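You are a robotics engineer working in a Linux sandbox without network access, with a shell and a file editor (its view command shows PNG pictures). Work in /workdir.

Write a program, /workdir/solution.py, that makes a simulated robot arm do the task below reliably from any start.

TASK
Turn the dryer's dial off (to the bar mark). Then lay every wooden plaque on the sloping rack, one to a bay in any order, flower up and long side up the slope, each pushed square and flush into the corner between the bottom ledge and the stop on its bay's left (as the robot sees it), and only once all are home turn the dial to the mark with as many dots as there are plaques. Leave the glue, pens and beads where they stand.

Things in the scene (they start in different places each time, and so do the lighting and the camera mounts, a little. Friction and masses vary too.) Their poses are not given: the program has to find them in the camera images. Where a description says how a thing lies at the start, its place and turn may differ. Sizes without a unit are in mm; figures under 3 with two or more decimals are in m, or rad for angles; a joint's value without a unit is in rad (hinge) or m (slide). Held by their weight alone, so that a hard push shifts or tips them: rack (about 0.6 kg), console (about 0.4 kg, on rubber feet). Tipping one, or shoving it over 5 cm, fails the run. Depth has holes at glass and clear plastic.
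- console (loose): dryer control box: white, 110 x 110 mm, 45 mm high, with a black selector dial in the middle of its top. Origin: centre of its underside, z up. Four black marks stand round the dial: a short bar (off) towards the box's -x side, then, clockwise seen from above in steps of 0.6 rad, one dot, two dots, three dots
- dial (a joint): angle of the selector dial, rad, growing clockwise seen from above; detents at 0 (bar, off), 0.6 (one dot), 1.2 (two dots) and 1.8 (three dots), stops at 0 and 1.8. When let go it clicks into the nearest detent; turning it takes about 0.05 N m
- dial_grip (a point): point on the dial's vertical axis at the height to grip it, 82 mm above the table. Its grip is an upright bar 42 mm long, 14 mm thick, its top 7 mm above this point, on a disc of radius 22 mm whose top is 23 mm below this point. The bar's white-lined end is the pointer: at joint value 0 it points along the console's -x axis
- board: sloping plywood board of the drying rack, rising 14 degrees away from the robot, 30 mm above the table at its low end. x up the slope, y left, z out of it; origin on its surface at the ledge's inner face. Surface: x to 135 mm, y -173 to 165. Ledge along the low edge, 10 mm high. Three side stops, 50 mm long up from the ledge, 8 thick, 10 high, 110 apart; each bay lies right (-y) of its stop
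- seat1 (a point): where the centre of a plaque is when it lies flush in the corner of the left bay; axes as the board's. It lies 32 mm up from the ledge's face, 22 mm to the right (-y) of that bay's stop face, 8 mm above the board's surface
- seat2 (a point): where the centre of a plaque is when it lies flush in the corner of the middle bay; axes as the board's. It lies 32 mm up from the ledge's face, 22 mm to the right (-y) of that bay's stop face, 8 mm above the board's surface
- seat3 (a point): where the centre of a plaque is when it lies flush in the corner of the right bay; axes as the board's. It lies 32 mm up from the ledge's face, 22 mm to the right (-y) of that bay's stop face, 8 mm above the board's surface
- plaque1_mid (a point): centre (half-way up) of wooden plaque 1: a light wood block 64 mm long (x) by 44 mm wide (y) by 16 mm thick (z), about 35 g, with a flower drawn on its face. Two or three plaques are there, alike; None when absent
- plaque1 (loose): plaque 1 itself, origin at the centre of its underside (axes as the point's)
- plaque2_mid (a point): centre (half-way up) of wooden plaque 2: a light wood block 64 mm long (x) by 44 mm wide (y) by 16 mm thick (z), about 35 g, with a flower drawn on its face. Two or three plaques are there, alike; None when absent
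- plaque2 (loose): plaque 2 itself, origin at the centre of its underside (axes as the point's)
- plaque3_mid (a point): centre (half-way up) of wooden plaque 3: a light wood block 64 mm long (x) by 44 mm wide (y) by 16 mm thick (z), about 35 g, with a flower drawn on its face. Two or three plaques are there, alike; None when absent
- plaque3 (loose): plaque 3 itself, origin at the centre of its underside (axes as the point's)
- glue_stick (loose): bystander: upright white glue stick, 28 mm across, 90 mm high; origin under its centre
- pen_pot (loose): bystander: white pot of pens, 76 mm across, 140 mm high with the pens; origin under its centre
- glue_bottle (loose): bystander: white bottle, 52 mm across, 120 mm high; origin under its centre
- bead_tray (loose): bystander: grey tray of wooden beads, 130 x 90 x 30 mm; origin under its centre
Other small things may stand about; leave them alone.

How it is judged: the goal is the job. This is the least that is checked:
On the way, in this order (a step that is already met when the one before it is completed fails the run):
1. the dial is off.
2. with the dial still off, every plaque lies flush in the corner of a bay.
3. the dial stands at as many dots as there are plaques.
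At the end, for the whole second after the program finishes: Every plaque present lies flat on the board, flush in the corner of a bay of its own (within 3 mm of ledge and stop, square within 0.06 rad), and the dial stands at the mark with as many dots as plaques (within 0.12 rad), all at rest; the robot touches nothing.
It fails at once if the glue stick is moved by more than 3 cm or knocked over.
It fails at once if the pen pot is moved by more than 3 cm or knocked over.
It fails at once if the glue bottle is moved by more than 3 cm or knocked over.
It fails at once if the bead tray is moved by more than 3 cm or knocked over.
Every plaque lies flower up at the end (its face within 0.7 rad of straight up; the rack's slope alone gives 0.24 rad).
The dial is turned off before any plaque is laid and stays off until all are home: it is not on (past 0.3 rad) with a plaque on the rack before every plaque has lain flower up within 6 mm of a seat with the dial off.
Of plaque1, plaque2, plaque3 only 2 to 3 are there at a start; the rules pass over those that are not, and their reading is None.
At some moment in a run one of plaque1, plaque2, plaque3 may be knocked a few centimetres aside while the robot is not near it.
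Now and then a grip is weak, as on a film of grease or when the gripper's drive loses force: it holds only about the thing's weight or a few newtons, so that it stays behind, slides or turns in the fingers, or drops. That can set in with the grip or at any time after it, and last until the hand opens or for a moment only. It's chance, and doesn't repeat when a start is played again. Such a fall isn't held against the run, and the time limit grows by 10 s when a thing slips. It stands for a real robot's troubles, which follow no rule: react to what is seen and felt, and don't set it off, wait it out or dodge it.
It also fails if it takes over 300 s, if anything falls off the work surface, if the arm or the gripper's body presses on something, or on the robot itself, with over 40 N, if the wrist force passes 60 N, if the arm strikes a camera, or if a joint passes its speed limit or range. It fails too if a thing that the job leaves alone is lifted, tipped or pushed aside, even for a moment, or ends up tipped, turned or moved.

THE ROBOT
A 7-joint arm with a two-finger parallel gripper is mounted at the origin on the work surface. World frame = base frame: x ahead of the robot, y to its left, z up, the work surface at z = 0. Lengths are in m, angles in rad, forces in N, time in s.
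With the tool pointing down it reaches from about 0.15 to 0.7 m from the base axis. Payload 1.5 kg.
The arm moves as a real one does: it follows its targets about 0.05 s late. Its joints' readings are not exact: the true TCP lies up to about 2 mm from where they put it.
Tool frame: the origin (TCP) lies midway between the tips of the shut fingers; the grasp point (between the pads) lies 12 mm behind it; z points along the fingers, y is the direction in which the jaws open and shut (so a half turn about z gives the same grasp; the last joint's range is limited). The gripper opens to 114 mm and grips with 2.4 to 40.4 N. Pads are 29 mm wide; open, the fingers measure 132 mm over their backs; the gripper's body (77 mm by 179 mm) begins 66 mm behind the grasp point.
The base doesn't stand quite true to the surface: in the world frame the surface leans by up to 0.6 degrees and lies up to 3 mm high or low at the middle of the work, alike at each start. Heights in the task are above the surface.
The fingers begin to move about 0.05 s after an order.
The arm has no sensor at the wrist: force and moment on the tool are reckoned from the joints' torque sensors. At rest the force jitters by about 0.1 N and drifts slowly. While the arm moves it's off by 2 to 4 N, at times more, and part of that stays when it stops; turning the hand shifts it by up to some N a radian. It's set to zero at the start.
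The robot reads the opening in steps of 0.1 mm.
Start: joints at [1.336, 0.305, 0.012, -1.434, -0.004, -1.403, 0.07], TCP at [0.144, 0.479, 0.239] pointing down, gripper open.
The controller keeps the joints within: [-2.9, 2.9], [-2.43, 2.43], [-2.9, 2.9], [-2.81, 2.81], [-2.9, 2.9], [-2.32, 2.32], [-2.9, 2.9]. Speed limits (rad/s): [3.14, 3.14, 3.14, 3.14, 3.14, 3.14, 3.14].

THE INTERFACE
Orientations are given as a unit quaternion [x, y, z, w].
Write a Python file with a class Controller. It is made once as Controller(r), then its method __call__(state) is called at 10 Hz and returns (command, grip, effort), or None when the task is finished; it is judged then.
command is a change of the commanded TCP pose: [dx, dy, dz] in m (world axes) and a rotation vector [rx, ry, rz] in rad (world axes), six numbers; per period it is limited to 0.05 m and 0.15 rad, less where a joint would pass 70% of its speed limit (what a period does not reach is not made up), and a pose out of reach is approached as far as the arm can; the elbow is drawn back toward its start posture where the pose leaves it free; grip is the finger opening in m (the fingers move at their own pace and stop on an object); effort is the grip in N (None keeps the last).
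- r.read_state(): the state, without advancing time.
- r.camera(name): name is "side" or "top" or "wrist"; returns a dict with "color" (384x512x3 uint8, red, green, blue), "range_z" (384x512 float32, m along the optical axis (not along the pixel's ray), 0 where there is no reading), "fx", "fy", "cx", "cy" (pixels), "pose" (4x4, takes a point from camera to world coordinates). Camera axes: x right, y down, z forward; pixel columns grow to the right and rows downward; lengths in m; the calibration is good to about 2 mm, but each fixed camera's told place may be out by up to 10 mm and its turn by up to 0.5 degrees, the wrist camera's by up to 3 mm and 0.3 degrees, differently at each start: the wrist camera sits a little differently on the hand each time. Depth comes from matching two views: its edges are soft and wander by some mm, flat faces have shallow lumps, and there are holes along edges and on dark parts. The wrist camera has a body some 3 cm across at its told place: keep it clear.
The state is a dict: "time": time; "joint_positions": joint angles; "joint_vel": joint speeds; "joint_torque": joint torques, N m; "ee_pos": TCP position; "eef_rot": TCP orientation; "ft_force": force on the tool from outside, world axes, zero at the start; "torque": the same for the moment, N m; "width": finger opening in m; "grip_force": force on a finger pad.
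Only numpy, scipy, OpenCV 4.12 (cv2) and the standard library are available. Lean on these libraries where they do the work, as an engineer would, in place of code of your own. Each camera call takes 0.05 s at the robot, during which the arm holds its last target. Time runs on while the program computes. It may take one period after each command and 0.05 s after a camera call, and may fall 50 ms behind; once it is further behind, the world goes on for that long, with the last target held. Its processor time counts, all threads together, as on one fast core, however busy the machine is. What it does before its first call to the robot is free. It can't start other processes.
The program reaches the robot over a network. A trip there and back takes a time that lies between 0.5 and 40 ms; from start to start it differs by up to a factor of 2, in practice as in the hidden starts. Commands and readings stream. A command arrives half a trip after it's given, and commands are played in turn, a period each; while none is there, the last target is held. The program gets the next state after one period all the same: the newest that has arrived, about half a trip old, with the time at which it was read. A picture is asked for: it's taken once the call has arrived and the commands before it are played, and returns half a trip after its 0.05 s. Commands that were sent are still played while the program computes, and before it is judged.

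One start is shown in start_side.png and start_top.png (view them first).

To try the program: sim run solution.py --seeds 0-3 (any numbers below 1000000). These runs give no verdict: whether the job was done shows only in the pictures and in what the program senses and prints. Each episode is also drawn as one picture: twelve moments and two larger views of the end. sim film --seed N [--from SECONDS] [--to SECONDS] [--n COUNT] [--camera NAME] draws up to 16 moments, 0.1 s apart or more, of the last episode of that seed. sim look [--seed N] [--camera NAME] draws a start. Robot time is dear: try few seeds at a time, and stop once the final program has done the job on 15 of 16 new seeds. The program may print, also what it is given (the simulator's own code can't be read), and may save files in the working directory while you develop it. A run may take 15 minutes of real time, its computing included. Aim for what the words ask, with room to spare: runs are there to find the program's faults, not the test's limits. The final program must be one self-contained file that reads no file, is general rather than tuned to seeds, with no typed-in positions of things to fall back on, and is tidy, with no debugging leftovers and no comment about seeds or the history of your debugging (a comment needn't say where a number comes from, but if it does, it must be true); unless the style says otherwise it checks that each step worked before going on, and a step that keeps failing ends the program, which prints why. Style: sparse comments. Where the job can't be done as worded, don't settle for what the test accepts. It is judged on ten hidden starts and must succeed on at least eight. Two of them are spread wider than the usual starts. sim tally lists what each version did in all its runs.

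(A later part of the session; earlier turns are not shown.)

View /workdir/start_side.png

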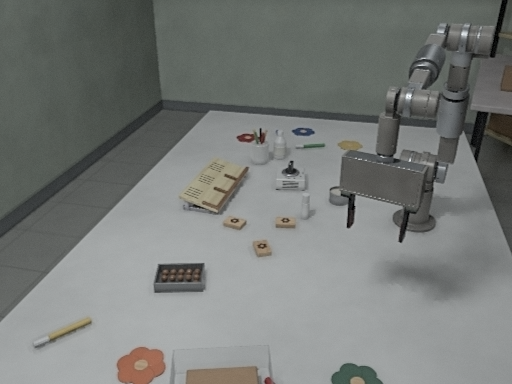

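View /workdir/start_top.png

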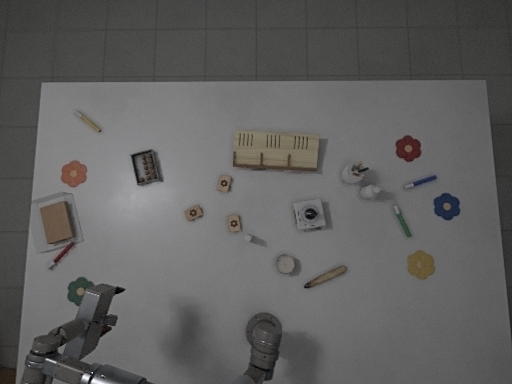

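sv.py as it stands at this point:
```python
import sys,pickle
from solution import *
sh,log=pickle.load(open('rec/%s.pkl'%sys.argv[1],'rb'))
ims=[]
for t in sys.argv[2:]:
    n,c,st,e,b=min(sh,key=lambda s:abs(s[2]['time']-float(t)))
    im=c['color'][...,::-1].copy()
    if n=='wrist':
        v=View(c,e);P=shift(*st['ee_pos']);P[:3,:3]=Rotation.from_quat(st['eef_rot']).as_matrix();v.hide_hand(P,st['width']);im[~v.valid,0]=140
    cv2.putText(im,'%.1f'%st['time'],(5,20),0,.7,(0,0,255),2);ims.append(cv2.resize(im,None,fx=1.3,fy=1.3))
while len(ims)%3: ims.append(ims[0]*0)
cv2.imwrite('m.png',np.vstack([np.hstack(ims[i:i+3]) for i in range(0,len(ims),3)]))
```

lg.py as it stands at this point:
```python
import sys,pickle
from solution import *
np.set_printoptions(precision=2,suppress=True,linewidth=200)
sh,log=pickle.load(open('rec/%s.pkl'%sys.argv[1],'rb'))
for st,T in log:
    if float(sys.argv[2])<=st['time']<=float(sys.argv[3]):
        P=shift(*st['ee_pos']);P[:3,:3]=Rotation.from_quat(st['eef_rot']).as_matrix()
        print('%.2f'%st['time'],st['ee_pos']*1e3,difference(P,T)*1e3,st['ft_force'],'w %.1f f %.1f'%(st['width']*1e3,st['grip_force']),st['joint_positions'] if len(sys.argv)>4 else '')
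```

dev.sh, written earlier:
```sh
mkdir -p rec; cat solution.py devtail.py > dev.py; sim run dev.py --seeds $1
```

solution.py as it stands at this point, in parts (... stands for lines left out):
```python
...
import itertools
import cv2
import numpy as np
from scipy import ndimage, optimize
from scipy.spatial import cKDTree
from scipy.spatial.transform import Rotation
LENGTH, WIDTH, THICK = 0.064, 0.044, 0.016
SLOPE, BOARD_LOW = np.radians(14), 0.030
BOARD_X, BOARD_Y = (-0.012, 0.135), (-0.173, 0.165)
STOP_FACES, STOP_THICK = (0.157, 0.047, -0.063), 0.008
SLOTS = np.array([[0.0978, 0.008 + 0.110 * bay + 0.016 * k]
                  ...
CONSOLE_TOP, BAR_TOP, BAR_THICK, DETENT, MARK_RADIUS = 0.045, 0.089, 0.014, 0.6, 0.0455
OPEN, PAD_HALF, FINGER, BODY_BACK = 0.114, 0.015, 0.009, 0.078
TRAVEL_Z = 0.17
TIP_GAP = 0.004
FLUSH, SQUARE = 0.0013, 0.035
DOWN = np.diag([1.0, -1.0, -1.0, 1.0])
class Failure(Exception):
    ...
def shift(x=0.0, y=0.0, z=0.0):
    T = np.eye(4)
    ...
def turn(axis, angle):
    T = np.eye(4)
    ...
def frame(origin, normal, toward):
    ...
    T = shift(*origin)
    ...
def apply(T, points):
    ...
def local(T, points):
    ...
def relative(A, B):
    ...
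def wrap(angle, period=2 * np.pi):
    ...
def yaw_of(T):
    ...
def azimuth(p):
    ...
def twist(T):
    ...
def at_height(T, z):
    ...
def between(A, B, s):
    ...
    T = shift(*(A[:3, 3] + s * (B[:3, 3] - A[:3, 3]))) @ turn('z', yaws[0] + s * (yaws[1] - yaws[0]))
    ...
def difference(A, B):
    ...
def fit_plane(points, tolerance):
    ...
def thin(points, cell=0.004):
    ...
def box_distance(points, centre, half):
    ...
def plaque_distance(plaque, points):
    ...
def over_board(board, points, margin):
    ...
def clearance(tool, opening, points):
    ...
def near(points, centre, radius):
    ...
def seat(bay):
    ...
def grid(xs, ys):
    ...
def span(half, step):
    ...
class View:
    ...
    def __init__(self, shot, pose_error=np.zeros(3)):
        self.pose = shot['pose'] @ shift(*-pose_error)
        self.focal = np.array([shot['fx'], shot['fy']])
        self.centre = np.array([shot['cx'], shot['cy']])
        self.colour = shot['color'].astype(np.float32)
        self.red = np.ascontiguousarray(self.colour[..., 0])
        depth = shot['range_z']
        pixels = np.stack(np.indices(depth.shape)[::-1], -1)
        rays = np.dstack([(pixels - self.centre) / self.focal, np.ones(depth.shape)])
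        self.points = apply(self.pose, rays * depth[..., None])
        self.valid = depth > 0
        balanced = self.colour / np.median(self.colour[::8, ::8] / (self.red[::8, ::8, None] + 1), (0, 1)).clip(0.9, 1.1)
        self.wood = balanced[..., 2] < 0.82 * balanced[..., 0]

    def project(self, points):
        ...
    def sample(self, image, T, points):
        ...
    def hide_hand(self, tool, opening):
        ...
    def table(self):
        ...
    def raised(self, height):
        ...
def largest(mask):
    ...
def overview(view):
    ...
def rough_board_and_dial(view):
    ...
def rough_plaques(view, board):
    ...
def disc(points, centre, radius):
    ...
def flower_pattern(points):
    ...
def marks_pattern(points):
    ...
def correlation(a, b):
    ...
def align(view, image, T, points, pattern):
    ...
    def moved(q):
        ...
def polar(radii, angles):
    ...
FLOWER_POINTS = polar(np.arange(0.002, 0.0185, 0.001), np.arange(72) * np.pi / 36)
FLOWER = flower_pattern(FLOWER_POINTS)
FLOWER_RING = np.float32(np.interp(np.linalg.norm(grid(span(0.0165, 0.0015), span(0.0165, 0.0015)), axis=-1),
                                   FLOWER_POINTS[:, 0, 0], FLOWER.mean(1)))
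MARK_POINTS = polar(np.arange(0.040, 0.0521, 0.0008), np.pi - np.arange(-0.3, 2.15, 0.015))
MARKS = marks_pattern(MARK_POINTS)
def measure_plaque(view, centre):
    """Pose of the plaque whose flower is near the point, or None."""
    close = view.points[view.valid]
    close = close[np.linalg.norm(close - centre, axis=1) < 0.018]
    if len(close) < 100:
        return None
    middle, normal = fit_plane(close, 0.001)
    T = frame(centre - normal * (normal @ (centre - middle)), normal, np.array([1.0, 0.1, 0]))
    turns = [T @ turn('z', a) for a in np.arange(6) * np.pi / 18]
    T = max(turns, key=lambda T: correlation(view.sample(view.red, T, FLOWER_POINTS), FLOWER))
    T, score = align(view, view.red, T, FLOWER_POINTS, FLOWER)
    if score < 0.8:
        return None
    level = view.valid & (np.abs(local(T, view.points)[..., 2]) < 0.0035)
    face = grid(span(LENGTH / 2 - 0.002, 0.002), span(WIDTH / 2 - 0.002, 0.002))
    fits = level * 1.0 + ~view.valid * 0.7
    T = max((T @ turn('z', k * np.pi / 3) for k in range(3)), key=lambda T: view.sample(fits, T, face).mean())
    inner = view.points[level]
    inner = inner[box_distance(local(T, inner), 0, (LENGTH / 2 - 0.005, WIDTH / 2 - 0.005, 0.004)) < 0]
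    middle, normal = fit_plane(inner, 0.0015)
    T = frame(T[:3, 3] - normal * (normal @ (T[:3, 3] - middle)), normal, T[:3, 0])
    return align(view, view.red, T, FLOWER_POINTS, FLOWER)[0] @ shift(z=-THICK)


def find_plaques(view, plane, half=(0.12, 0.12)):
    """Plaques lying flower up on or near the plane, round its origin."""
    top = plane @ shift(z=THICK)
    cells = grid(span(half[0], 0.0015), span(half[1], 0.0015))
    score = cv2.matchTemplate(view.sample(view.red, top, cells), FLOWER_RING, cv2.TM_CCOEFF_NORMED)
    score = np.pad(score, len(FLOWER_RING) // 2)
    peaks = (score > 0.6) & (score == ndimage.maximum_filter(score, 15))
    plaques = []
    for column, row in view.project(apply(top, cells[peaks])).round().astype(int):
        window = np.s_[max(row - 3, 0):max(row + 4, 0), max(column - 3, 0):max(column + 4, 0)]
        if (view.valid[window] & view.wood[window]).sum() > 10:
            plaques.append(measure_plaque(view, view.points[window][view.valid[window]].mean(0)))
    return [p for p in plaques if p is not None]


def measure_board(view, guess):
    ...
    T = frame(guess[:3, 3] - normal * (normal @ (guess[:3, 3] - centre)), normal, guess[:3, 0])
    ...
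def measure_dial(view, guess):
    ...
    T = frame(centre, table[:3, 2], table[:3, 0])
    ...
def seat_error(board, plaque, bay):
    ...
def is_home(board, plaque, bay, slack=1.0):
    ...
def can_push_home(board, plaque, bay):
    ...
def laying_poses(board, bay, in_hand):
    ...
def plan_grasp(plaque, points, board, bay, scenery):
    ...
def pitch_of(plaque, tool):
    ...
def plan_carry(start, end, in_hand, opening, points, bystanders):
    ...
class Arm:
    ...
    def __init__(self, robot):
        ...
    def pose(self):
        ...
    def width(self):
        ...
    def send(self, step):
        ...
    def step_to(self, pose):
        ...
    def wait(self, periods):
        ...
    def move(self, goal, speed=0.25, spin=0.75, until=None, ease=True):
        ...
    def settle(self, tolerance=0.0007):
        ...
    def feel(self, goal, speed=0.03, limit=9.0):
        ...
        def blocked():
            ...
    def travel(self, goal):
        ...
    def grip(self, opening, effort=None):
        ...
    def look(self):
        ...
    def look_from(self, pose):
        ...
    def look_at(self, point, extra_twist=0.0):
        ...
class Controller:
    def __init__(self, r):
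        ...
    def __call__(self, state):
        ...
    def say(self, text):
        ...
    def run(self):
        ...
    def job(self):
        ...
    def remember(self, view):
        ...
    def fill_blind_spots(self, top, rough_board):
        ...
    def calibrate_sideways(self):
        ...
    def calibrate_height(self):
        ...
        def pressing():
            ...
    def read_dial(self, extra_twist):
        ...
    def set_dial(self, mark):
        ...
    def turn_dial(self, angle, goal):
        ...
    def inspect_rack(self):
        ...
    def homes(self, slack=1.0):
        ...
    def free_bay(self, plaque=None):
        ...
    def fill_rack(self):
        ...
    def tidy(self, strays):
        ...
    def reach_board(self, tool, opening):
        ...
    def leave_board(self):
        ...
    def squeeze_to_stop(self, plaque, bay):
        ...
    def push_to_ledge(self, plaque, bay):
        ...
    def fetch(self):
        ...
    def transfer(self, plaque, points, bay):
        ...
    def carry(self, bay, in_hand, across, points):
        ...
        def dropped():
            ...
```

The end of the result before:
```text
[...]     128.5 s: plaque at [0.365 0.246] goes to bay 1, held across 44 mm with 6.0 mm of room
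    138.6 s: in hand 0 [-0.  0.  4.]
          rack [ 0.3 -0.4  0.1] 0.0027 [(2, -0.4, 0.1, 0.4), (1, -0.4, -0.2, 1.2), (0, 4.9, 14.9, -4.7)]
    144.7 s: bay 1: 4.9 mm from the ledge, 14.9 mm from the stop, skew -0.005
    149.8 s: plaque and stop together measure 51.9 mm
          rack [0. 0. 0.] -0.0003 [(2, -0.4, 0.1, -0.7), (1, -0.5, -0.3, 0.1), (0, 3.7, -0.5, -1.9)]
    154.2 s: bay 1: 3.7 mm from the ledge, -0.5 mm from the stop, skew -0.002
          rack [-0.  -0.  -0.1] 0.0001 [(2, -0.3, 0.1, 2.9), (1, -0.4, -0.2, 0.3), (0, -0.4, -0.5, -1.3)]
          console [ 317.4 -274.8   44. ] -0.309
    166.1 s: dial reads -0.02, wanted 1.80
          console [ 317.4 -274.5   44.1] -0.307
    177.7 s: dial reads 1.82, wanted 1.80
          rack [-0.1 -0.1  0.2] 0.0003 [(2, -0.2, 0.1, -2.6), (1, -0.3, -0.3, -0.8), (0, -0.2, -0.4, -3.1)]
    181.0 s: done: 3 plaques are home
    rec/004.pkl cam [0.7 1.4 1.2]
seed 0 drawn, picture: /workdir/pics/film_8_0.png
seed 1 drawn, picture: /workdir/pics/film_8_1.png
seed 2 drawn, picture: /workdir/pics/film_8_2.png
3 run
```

```bash
cd /workdir; python3 sv.py 004 51.3 88.4 138.6; cat > t3.py <<'E'
import pickle,solution as S
from solution import *
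np.set_printoptions(precision=1,suppress=True,linewidth=200)
def tool(st):
    T=shift(*st['ee_pos']);T[:3,:3]=Rotation.from_quat(st['eef_rot']).as_matrix();return T
al=S.align
def a2(*a):
    r=al(*a);print('  sc',round(r[1],2));return r
S.align=a2
for f in('002','003','004'):
  sh,log=pickle.load(open(f'rec/{f}.pkl','rb'))
  for n,c,st,e,b in sh:
    if .04<st['width']<.047:
        v=View(c,e);T=tool(st);v.hide_hand(T,st['width']);h=find_plaques(v,T@shift(z=.004)@DOWN,(.045,.04))
        m=measure_plaque(v,(T@shift(z=-.012))[:3,3])
        print(f,st['time'],[relative(T,p)[:3,3]*1e3 for p in h],m is not None and relative(T,m)[:3,3]*1e3)
E
python3 t3.py; python3 lg.py 004 119.5 122.5
```

View /workdir/m.png

View /workdir/pics/film_8_2.png

```text
  sc 0.8
  sc 0.8
  sc 0.8
  sc 0.8
002 52.6 [array([-0. ,  0.3,  3.3])] [-0.   0.2  3.4]
  sc 0.79
  sc 0.79
002 82.6667 [] False
  sc 0.79
  sc 0.8
003 55.7917 [] False
  sc 0.78
  sc 0.79
003 93.6333 [] False
  sc 0.78
  sc 0.78
003 127.1083 [] False
  sc 0.8
  sc 0.8
  sc 0.8
004 51.3417 [array([ 8.2, -0.3,  3.7])] False
  sc 0.75
  sc 0.75
004 88.3583 [] False
  sc 0.73
  sc 0.73
004 138.6417 [] False
119.54 [368.75 253.39   5.68] [ 0.18  0.21 -0.01 -0.49  0.29 -0.01] [ 0.55 -0.54  0.64] w 62.0 f 0.0 
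119.64 [368.49 253.19   5.58] [ 0.44  0.42  0.09 -0.03 -0.32  0.01] [-1.01 -0.96  1.01] w 62.0 f 0.0 
119.74 [368.26 253.02   5.49] [ 0.66  0.59  0.18  0.37 -0.82 -0.01] [-0.72 -0.91  1.02] w 62.0 f 0.0 
119.84 [368.07 252.86   5.4 ] [ 0.86  0.75  0.27  0.7  -1.23 -0.  ] [-0.16 -0.78 -0.35] w 62.0 f 0.0 
119.94 [368.09 252.87   5.43] [ 0.84  0.74  0.24  0.75 -1.31  0.02] [-0.71 -0.97  0.31] w 62.0 f 0.0 
120.04 [368.55 253.24   5.66] [ 0.38  0.37  0.01  0.16 -0.5  -0.  ] [-0.01 -1.26  1.04] w 62.0 f 0.0 
120.14 [368.95 253.58   5.85] [-0.02  0.02 -0.18 -0.29  0.12 -0.02] [-0.72 -1.02  1.04] w 62.0 f 0.0 
120.24 [369.23 253.82   5.97] [-0.3  -0.22 -0.3  -0.56  0.52 -0.01] [-0.94 -1.73  0.06] w 62.0 f 0.0 
120.34 [369.46 254.01   6.06] [-0.53 -0.41 -0.39 -0.76  0.84 -0.01] [-1.04 -0.97  0.66] w 62.0 f 0.0 
120.44 [369.6  254.15   6.12] [-0.68 -0.54 -0.45 -0.92  1.08 -0.03] [-0.74 -0.85  0.43] w 62.0 f 0.0 
120.54 [369.6  254.13   6.12] [-0.68 -0.53 -0.45 -0.9   1.05  0.  ] [-0.86 -0.79  0.57] w 62.0 f 0.0 
120.64 [369.62 254.14   6.13] [-0.69 -0.53 -0.46 -0.9   1.07 -0.  ] [-0.9  -0.75  0.39] w 62.0 f 0.0 
120.74 [369.62 254.15   6.14] [-0.69 -0.54 -0.47 -0.92  1.08 -0.  ] [-0.89 -0.58  0.28] w 60.2 f 0.0 
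120.84 [369.63 254.15   6.14] [-0.7  -0.55 -0.47 -0.93  1.09  0.  ] [-0.89 -0.51  0.24] w 50.7 f 0.0 
120.94 [369.64 254.16   6.14] [-0.71 -0.55 -0.47 -0.94  1.1  -0.01] [-0.85 -0.54  0.29] w 43.9 f 15.0 
121.04 [369.64 254.15   6.14] [-0.71 -0.55 -0.47 -0.93  1.11 -0.01] [-0.88 -0.56  0.21] w 43.9 f 15.0 
121.14 [369.55 254.13   6.23] [-0.62 -0.53  0.31 -0.75  0.79  0.01] [-0.89 -0.08 -0.47] w 44.0 f 4.7 
121.24 [369.14 253.77   6.92] [-0.21 -0.18  3.51  1.28 -1.6  -0.05] [ 0.5  -0.23 -1.03] w 44.0 f 2.4 
121.34 [368.68 253.38  10.88] [ 0.25  0.19  5.03  2.67 -3.37  0.07] [-0.44 -0.7  -1.86] w 44.0 f 2.4 
121.44 [369.25 253.79  16.56] [-0.32 -0.24  3.24  1.22 -1.5   0.43] [-2.81 -0.32  2.42] w 40.8 f 1.1 
121.54 [369.82 254.11  20.05] [-0.89 -0.56  0.62 -0.32  0.6   0.82] [-1.59 -0.64 -0.71] w 18.3 f 0.0 
121.64 [369.48 253.98  20.92] [-0.56 -0.43  0.32 -0.23  0.26  0.46] [-0.27 -0.02 -0.36] w 2.7 f 0.0 
121.74 [369.12 253.76  22.72] [-0.19 -0.22  1.96  0.28 -0.59  0.31] [-0.44 -0.59 -0.98] w 0.5 f 0.0 
121.84 [369.16 253.75  28.18] [-0.24 -0.21  4.34  0.16 -0.45  0.26] [-0.12 -1.79 -0.53] w 0.5 f 0.0 
121.94 [369.17 253.86  38.35] [-0.24 -0.31  6.69 -0.28 -0.52  0.24] [ 1.47 -0.63 -1.5 ] w 0.5 f 0.0 
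122.04 [369.15 254.1   52.82] [-0.22 -0.55  8.77 -1.15 -0.54 -0.01] [ 0.03 -1.91 -1.42] w 0.5 f 0.0 
122.14 [369.27 254.26  70.76] [-0.34 -0.72 10.08 -1.63 -0.03 -0.3 ] [ 1.09  0.18 -2.06] w 0.5 f 0.0 
122.24 [369.39 254.35  90.64] [-0.46 -0.8  10.39 -2.07  0.49 -0.35] [-0.11  0.26 -0.7 ] w 0.5 f 0.0 
122.34 [369.46 254.4  110.64] [-0.53 -0.85  9.64 -2.47  0.92 -0.4 ] [ 0.82 -0.44  0.17] w 0.5 f 0.0 
122.44 [369.53 254.4  128.9 ] [-0.6  -0.85  7.94 -2.85  1.38 -0.34] [ 0.56 -1.03 -0.88] w 0.5 f 0.0
```

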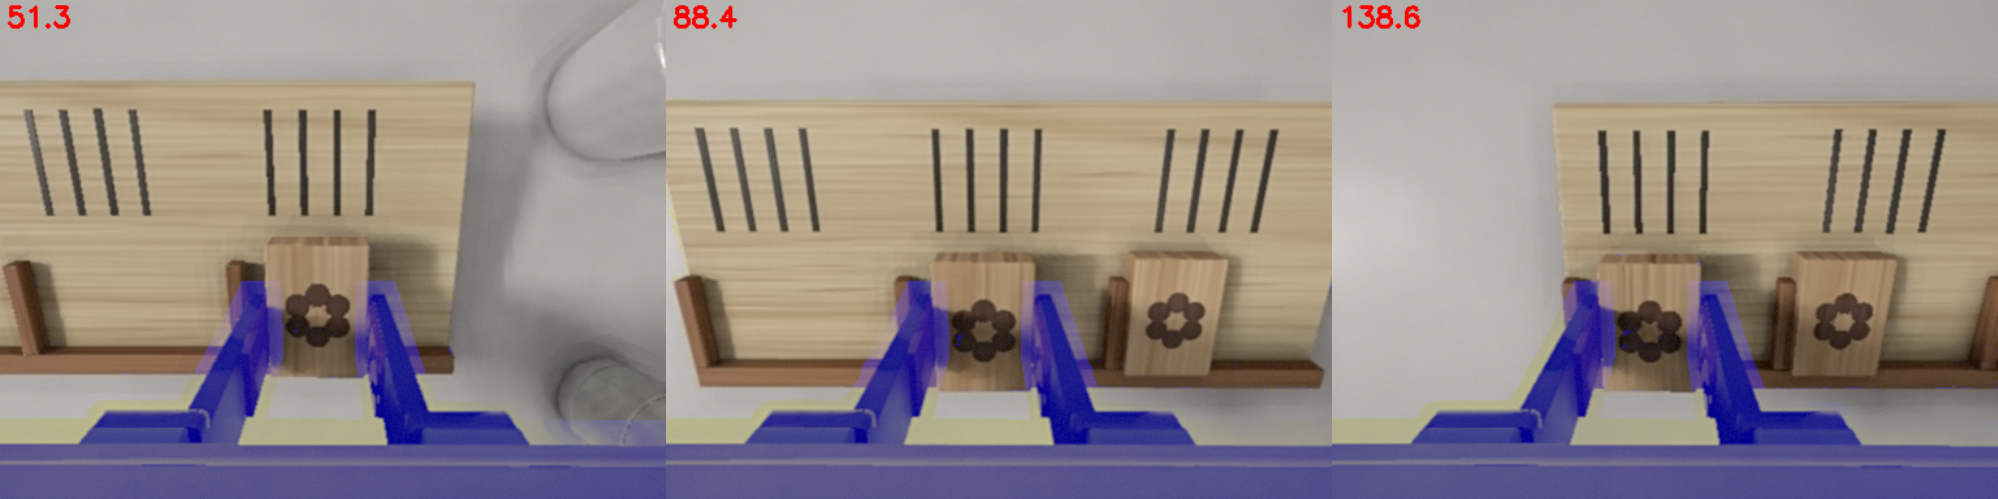

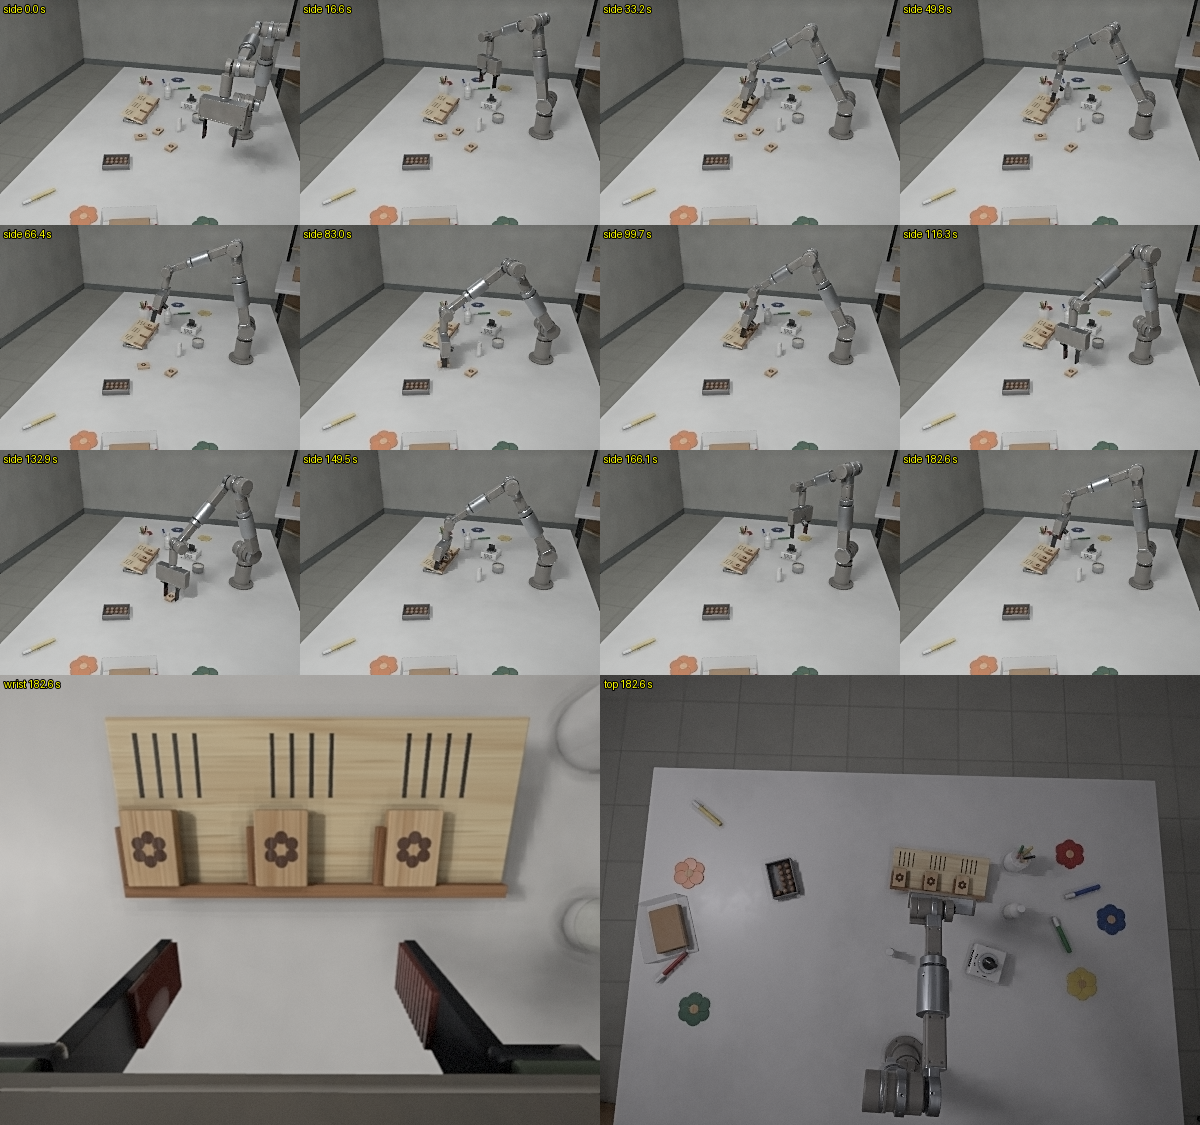

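```bash
cd /workdir; python3 - <<'E'
s=open('solution.py').read()
def rep(a,b,n=1):
    global s
    assert s.count(a)==n,(a,s.count(a))
    s=s.replace(a,b)
rep("""        depth = shot['range_z']
""","""        self.ink = np.minimum(self.red / (cv2.morphologyEx(self.red, cv2.MORPH_CLOSE, np.ones((23, 23))) + 1), 0.85)
        depth = shot['range_z']
""")
rep("view.sample(view.red, T, FLOWER_POINTS)","view.sample(view.ink, T, FLOWER_POINTS)")
rep("align(view, view.red, T, FLOWER","align(view, view.ink, T, FLOWER",2)
rep("view.sample(view.red, top, cells)","view.sample(view.ink, top, cells)")
open('solution.py','w').write(s)
E
cat > t3.py <<'E'
import pickle,sys,solution as S
from solution import *
np.set_printoptions(precision=2,suppress=True,linewidth=200)
def tool(st):
    T=shift(*st['ee_pos']);T[:3,:3]=Rotation.from_quat(st['eef_rot']).as_matrix();return T
al=S.align;sc=[]
def a2(*a):
    r=al(*a);sc.append(r[1]);return r
S.align=a2
for f in sys.argv[1:]:
  sh,log=pickle.load(open(f'rec/{f}.pkl','rb'))
  for n,c,st,e,b in sh:
    if n!='wrist':continue
    v=View(c,e);T=tool(st);v.hide_hand(T,st['width'])
    if .04<st['width']<.047:
        h=find_plaques(v,T@shift(z=.004)@DOWN,(.045,.04))
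        print(f,st['time'],[relative(T,p)[:3,3]*1e3 for p in h],np.array(sc[-1:]))
    elif st['width']>.1: find_plaques(v,v.table()@shift(*T[:2,3]),(.25,.25)); find_plaques(v,b@shift(.06),(.1,.2))
print(np.histogram(sc,np.arange(0,1.01,.05))[0])
E
python3 t3.py 002 003 004
```

```text
002 52.6 [array([-0.03,  0.18,  3.34])] [0.9]
002 82.6667 [array([0.12, 0.27, 3.9 ])] [0.86]
003 55.7917 [array([0.79, 0.51, 4.05])] [0.92]
003 93.6333 [array([0.29, 0.67, 3.28])] [0.92]
003 127.1083 [array([0.17, 0.52, 3.86])] [0.93]
004 51.3417 [array([ 8.17, -0.33,  3.71])] [0.95]
004 88.3583 [array([ 0.65, -0.53,  3.51])] [0.89]
004 138.6417 [array([ 0.15, -0.39,  3.94])] [0.89]
[  0   0   0   0   0   0   0   0   0   0   0   0   0   0   0   1   2   6  51 255]
```

```bash
cd /workdir; sed -i 's/if score < 0.8:/if score < 0.72:/' solution.py; bash dev.sh 3-6 | grep -v "  console"
```

```text
seed 3: ran (124.62 s, 1.67 s of it while the program computed)
  peaks (forces smoothed over 0.04 s; joint_speed as a share of its limit): {'wrist_N': 12.8, 'joint_speed': 0.47}
  printed:
     15.0 s: dial reads 1.23, wanted 0.00
     27.2 s: dial reads 0.02, wanted 0.00
          rack [-3.5 10.3 -3.6] -0.0087 []
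          rack [ 0.4 -0.  -2.7] -0.0007 []
     41.4 s: plaque at [0.363 0.519] goes to bay 2, held across 44 mm with 4.8 mm of room
     54.5 s: in hand 1 [0.7 0.1 3.8]
          rack [-0.  -0.   0.1] 0.0002 [(1, 0.2, 15.7, 12.3)]
     60.8 s: bay 2: 0.2 mm from the ledge, 15.7 mm from the stop, skew 0.012
     65.5 s: plaque and stop together measure 51.9 mm
          rack [ 0.1  0.1 -0. ] 0.0005 [(1, -0.2, -0.0, -0.6)]
     71.9 s: plaque at [0.531 0.362] goes to bay 1, held across 44 mm with 6.0 mm of room
     83.8 s: in hand 1 [-0.   0.1  3.6]
          rack [-0.2  0.1  0.1] -0.001 [(1, -0.1, 0.0, -4.6), (0, -0.0, 15.3, -0.0)]
     90.3 s: bay 1: -0.0 mm from the ledge, 15.3 mm from the stop, skew -0.000
     95.4 s: plaque and stop together measure 51.9 mm
          rack [ 0.   0.1 -0.1] 0.0013 [(1, -0.1, 0.1, 0.2), (0, 0.1, 0.2, -1.3)]
          rack [0.1 0.2 0. ] -0.001 [(1, -0.2, 0.0, -3.6), (0, -0.0, 0.3, -0.2)]
    109.6 s: dial reads 0.02, wanted 1.20
    120.5 s: dial reads 1.22, wanted 1.20
          rack [-0.1 -0.2  0.1] -0.0 [(1, -0.1, -0.0, 0.7), (0, -0.1, 0.3, 1.2)]
    123.1 s: done: 2 plaques are home
    rec/005.pkl cam [-0.4  0.1 -2.5]
seed 4: ran (141.19 s, 2.01 s of it while the program computed)
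  peaks (forces smoothed over 0.04 s; joint_speed as a share of its limit): {'wrist_N': 13.62, 'joint_speed': 0.48}
  printed:
     15.0 s: dial reads 1.79, wanted 0.00
     27.3 s: dial reads 0.01, wanted 0.00
          rack [16.2 -0.8  8.1] -0.0268 []
          rack [0.3 0.1 1.3] -0.0015 []
     40.3 s: plaque at [0.52  0.287] goes to bay 2, held across 44 mm with 6.0 mm of room
     55.9 s: in hand 0 [-0.  0.  4.]
          rack [-0.1 -0.   0.1] 0.0002 [(1, 3.7, 15.7, 4.5)]
     60.7 s: bay 2: 3.7 mm from the ledge, 15.7 mm from the stop, skew 0.004
     66.1 s: plaque and stop together measure 51.9 mm
          rack [-0.  -0.1 -0.1] 0.0005 [(1, 2.8, -0.0, 0.9)]
     69.4 s: bay 2: 2.8 mm from the ledge, -0.0 mm from the stop, skew 0.001
          rack [-0.1 -0.1  0.1] 0.0005 [(1, 0.0, 0.0, 4.4)]
     80.5 s: plaque at [0.481 0.391] goes to bay 1, held across 44 mm with 6.0 mm of room
     91.7 s: in hand 0 [ 0. -0.  4.]
          rack [ 0.3  0.1 -0. ] -0.0014 [(1, -0.3, 0.1, 4.6), (0, 2.4, 15.5, -4.8)]
     98.3 s: bay 1: 2.4 mm from the ledge, 15.5 mm from the stop, skew -0.005
    103.4 s: plaque and stop together measure 51.9 mm
          rack [-0.1 -0.  -0. ] 0.0018 [(1, -0.1, 0.0, 7.4), (0, 1.6, 0.3, -6.4)]
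    107.8 s: bay 1: 1.6 mm from the ledge, 0.3 mm from the stop, skew -0.006
          rack [-0.1  0.  -0.1] 0.0001 [(1, -0.1, 0.1, 2.9), (0, -0.2, 0.3, -4.1)]
          rack [0.1 0.  0. ] 0.0005 [(1, -0.1, 0.1, 3.0), (0, -0.2, 0.4, -4.6)]
    126.5 s: dial reads 0.01, wanted 1.20
    137.4 s: dial reads 1.23, wanted 1.20
          rack [-0.1 -0.2 -0.1] 0.0003 [(1, -0.0, 0.1, 4.8), (0, 0.0, 0.5, -7.2)]
    139.7 s: done: 2 plaques are home
    rec/008.pkl cam [-0.4 -1.3  1. ]
seed 5: ran (127.27 s, 1.72 s of it while the program computed)
  peaks (forces smoothed over 0.04 s; joint_speed as a share of its limit): {'wrist_N': 14.98, 'joint_speed': 0.46}
  printed:
     19.0 s: dial reads 0.59, wanted 0.00
     30.6 s: dial reads -0.00, wanted 0.00
          rack [0.1 2.7 2.6] 0.0028 []
          rack [ 1.7 -0.3  0.4] 0.0021 []
     43.1 s: plaque at [0.622 0.214] goes to bay 3, held across 44 mm with 6.0 mm of room
     52.3 s: in hand 1 [ 0.1 -0.1  3.4]
          rack [0.1 0.1 0. ] -0.0009 [(2, 1.5, 16.8, -13.1)]
     58.2 s: bay 3: 1.5 mm from the ledge, 16.8 mm from the stop, skew -0.013
     65.0 s: plaque and stop together measure 51.9 mm
          rack [-0.   0.1 -0.1] -0.0014 [(2, 0.6, 0.3, 2.3)]
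     71.5 s: plaque at [0.486 0.122] goes to bay 2, held across 44 mm with 6.0 mm of room
     80.7 s: in hand 1 [ 1.4 -0.1  3.6]
          rack [ 0.  -0.1  0. ] 0.0008 [(2, 0.6, 0.3, -4.0), (1, 1.7, 16.4, 5.4)]
     86.5 s: bay 2: 1.7 mm from the ledge, 16.4 mm from the stop, skew 0.005
     91.3 s: plaque and stop together measure 51.9 mm
          rack [-0.  0.  0.] -0.0004 [(2, 0.6, 0.2, 3.3), (1, 0.9, 0.3, 0.4)]
          rack [-0.  -0.1 -0. ] 0.0003 [(2, 0.6, 0.2, 0.4), (1, 1.0, 0.1, 1.1)]
    112.3 s: dial reads -0.03, wanted 1.20
    123.1 s: dial reads 1.23, wanted 1.20
          rack [-0. -0. -0.] -0.0005 [(2, 0.8, 0.3, 0.4), (1, 1.1, 0.2, 9.0)]
    125.7 s: done: 2 plaques are home
    rec/006.pkl cam [ 0.7 -2.6  0.1]
seed 6: ran (130.26 s, 1.76 s of it while the program computed)
  peaks (forces smoothed over 0.04 s; joint_speed as a share of its limit): {'wrist_N': 13.63, 'joint_speed': 0.48}
  printed:
     18.6 s: dial reads 1.22, wanted 0.00
     30.1 s: dial reads 0.00, wanted 0.00
          rack [13.4  8.2  6.7] -0.0393 []
          rack [ 0.8 -0.2 -2.8] 0.0001 []
     43.8 s: plaque at [0.358 0.415] goes to bay 3, held across 44 mm with 6.0 mm of room
     56.9 s: in hand 1 [0.5 0.4 3.7]
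          rack [ 0.1 -0.2 -0.1] 0.0021 [(2, 1.1, 16.3, -19.2)]
     62.8 s: bay 3: 1.1 mm from the ledge, 16.3 mm from the stop, skew -0.019
     68.0 s: plaque and stop together measure 51.9 mm
          rack [-0.   0.1  0. ] -0.0009 [(2, -0.4, 0.0, 2.5)]
     74.5 s: plaque at [0.387 0.331] goes to bay 2, held across 44 mm with 6.0 mm of room
     86.3 s: in hand 1 [0.  0.5 3.9]
          rack [-0.   0.1  0. ] -0.001 [(2, -0.2, 0.1, 5.6), (1, 0.6, 15.9, -8.3)]
     91.7 s: bay 2: 0.6 mm from the ledge, 15.9 mm from the stop, skew -0.008
     96.5 s: plaque and stop together measure 51.9 mm
          rack [ 0.1 -0.  -0.1] 0.0003 [(2, -0.4, 0.1, -3.5), (1, -0.3, 0.2, 1.6)]
          rack [0.  0.1 0.1] 0.0002 [(2, -0.4, 0.1, 2.9), (1, -0.3, 0.2, 4.2)]
    115.5 s: dial reads 0.01, wanted 1.20
    126.3 s: dial reads 1.21, wanted 1.20
          rack [-0.1 -0.1  0. ] -0.0 [(2, -0.3, 0.1, 0.9), (1, -0.2, 0.2, -0.8)]
    128.7 s: done: 2 plaques are home
    rec/007.pkl cam [ 0.5  0.5 -2.6]
seed 3 drawn, picture: /workdir/pics/film_12_3.png
seed 4 drawn, picture: /workdir/pics/film_12_4.png
seed 5 drawn, picture: /workdir/pics/film_12_5.png
seed 6 drawn, picture: /workdir/pics/film_12_6.png
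4 run
```

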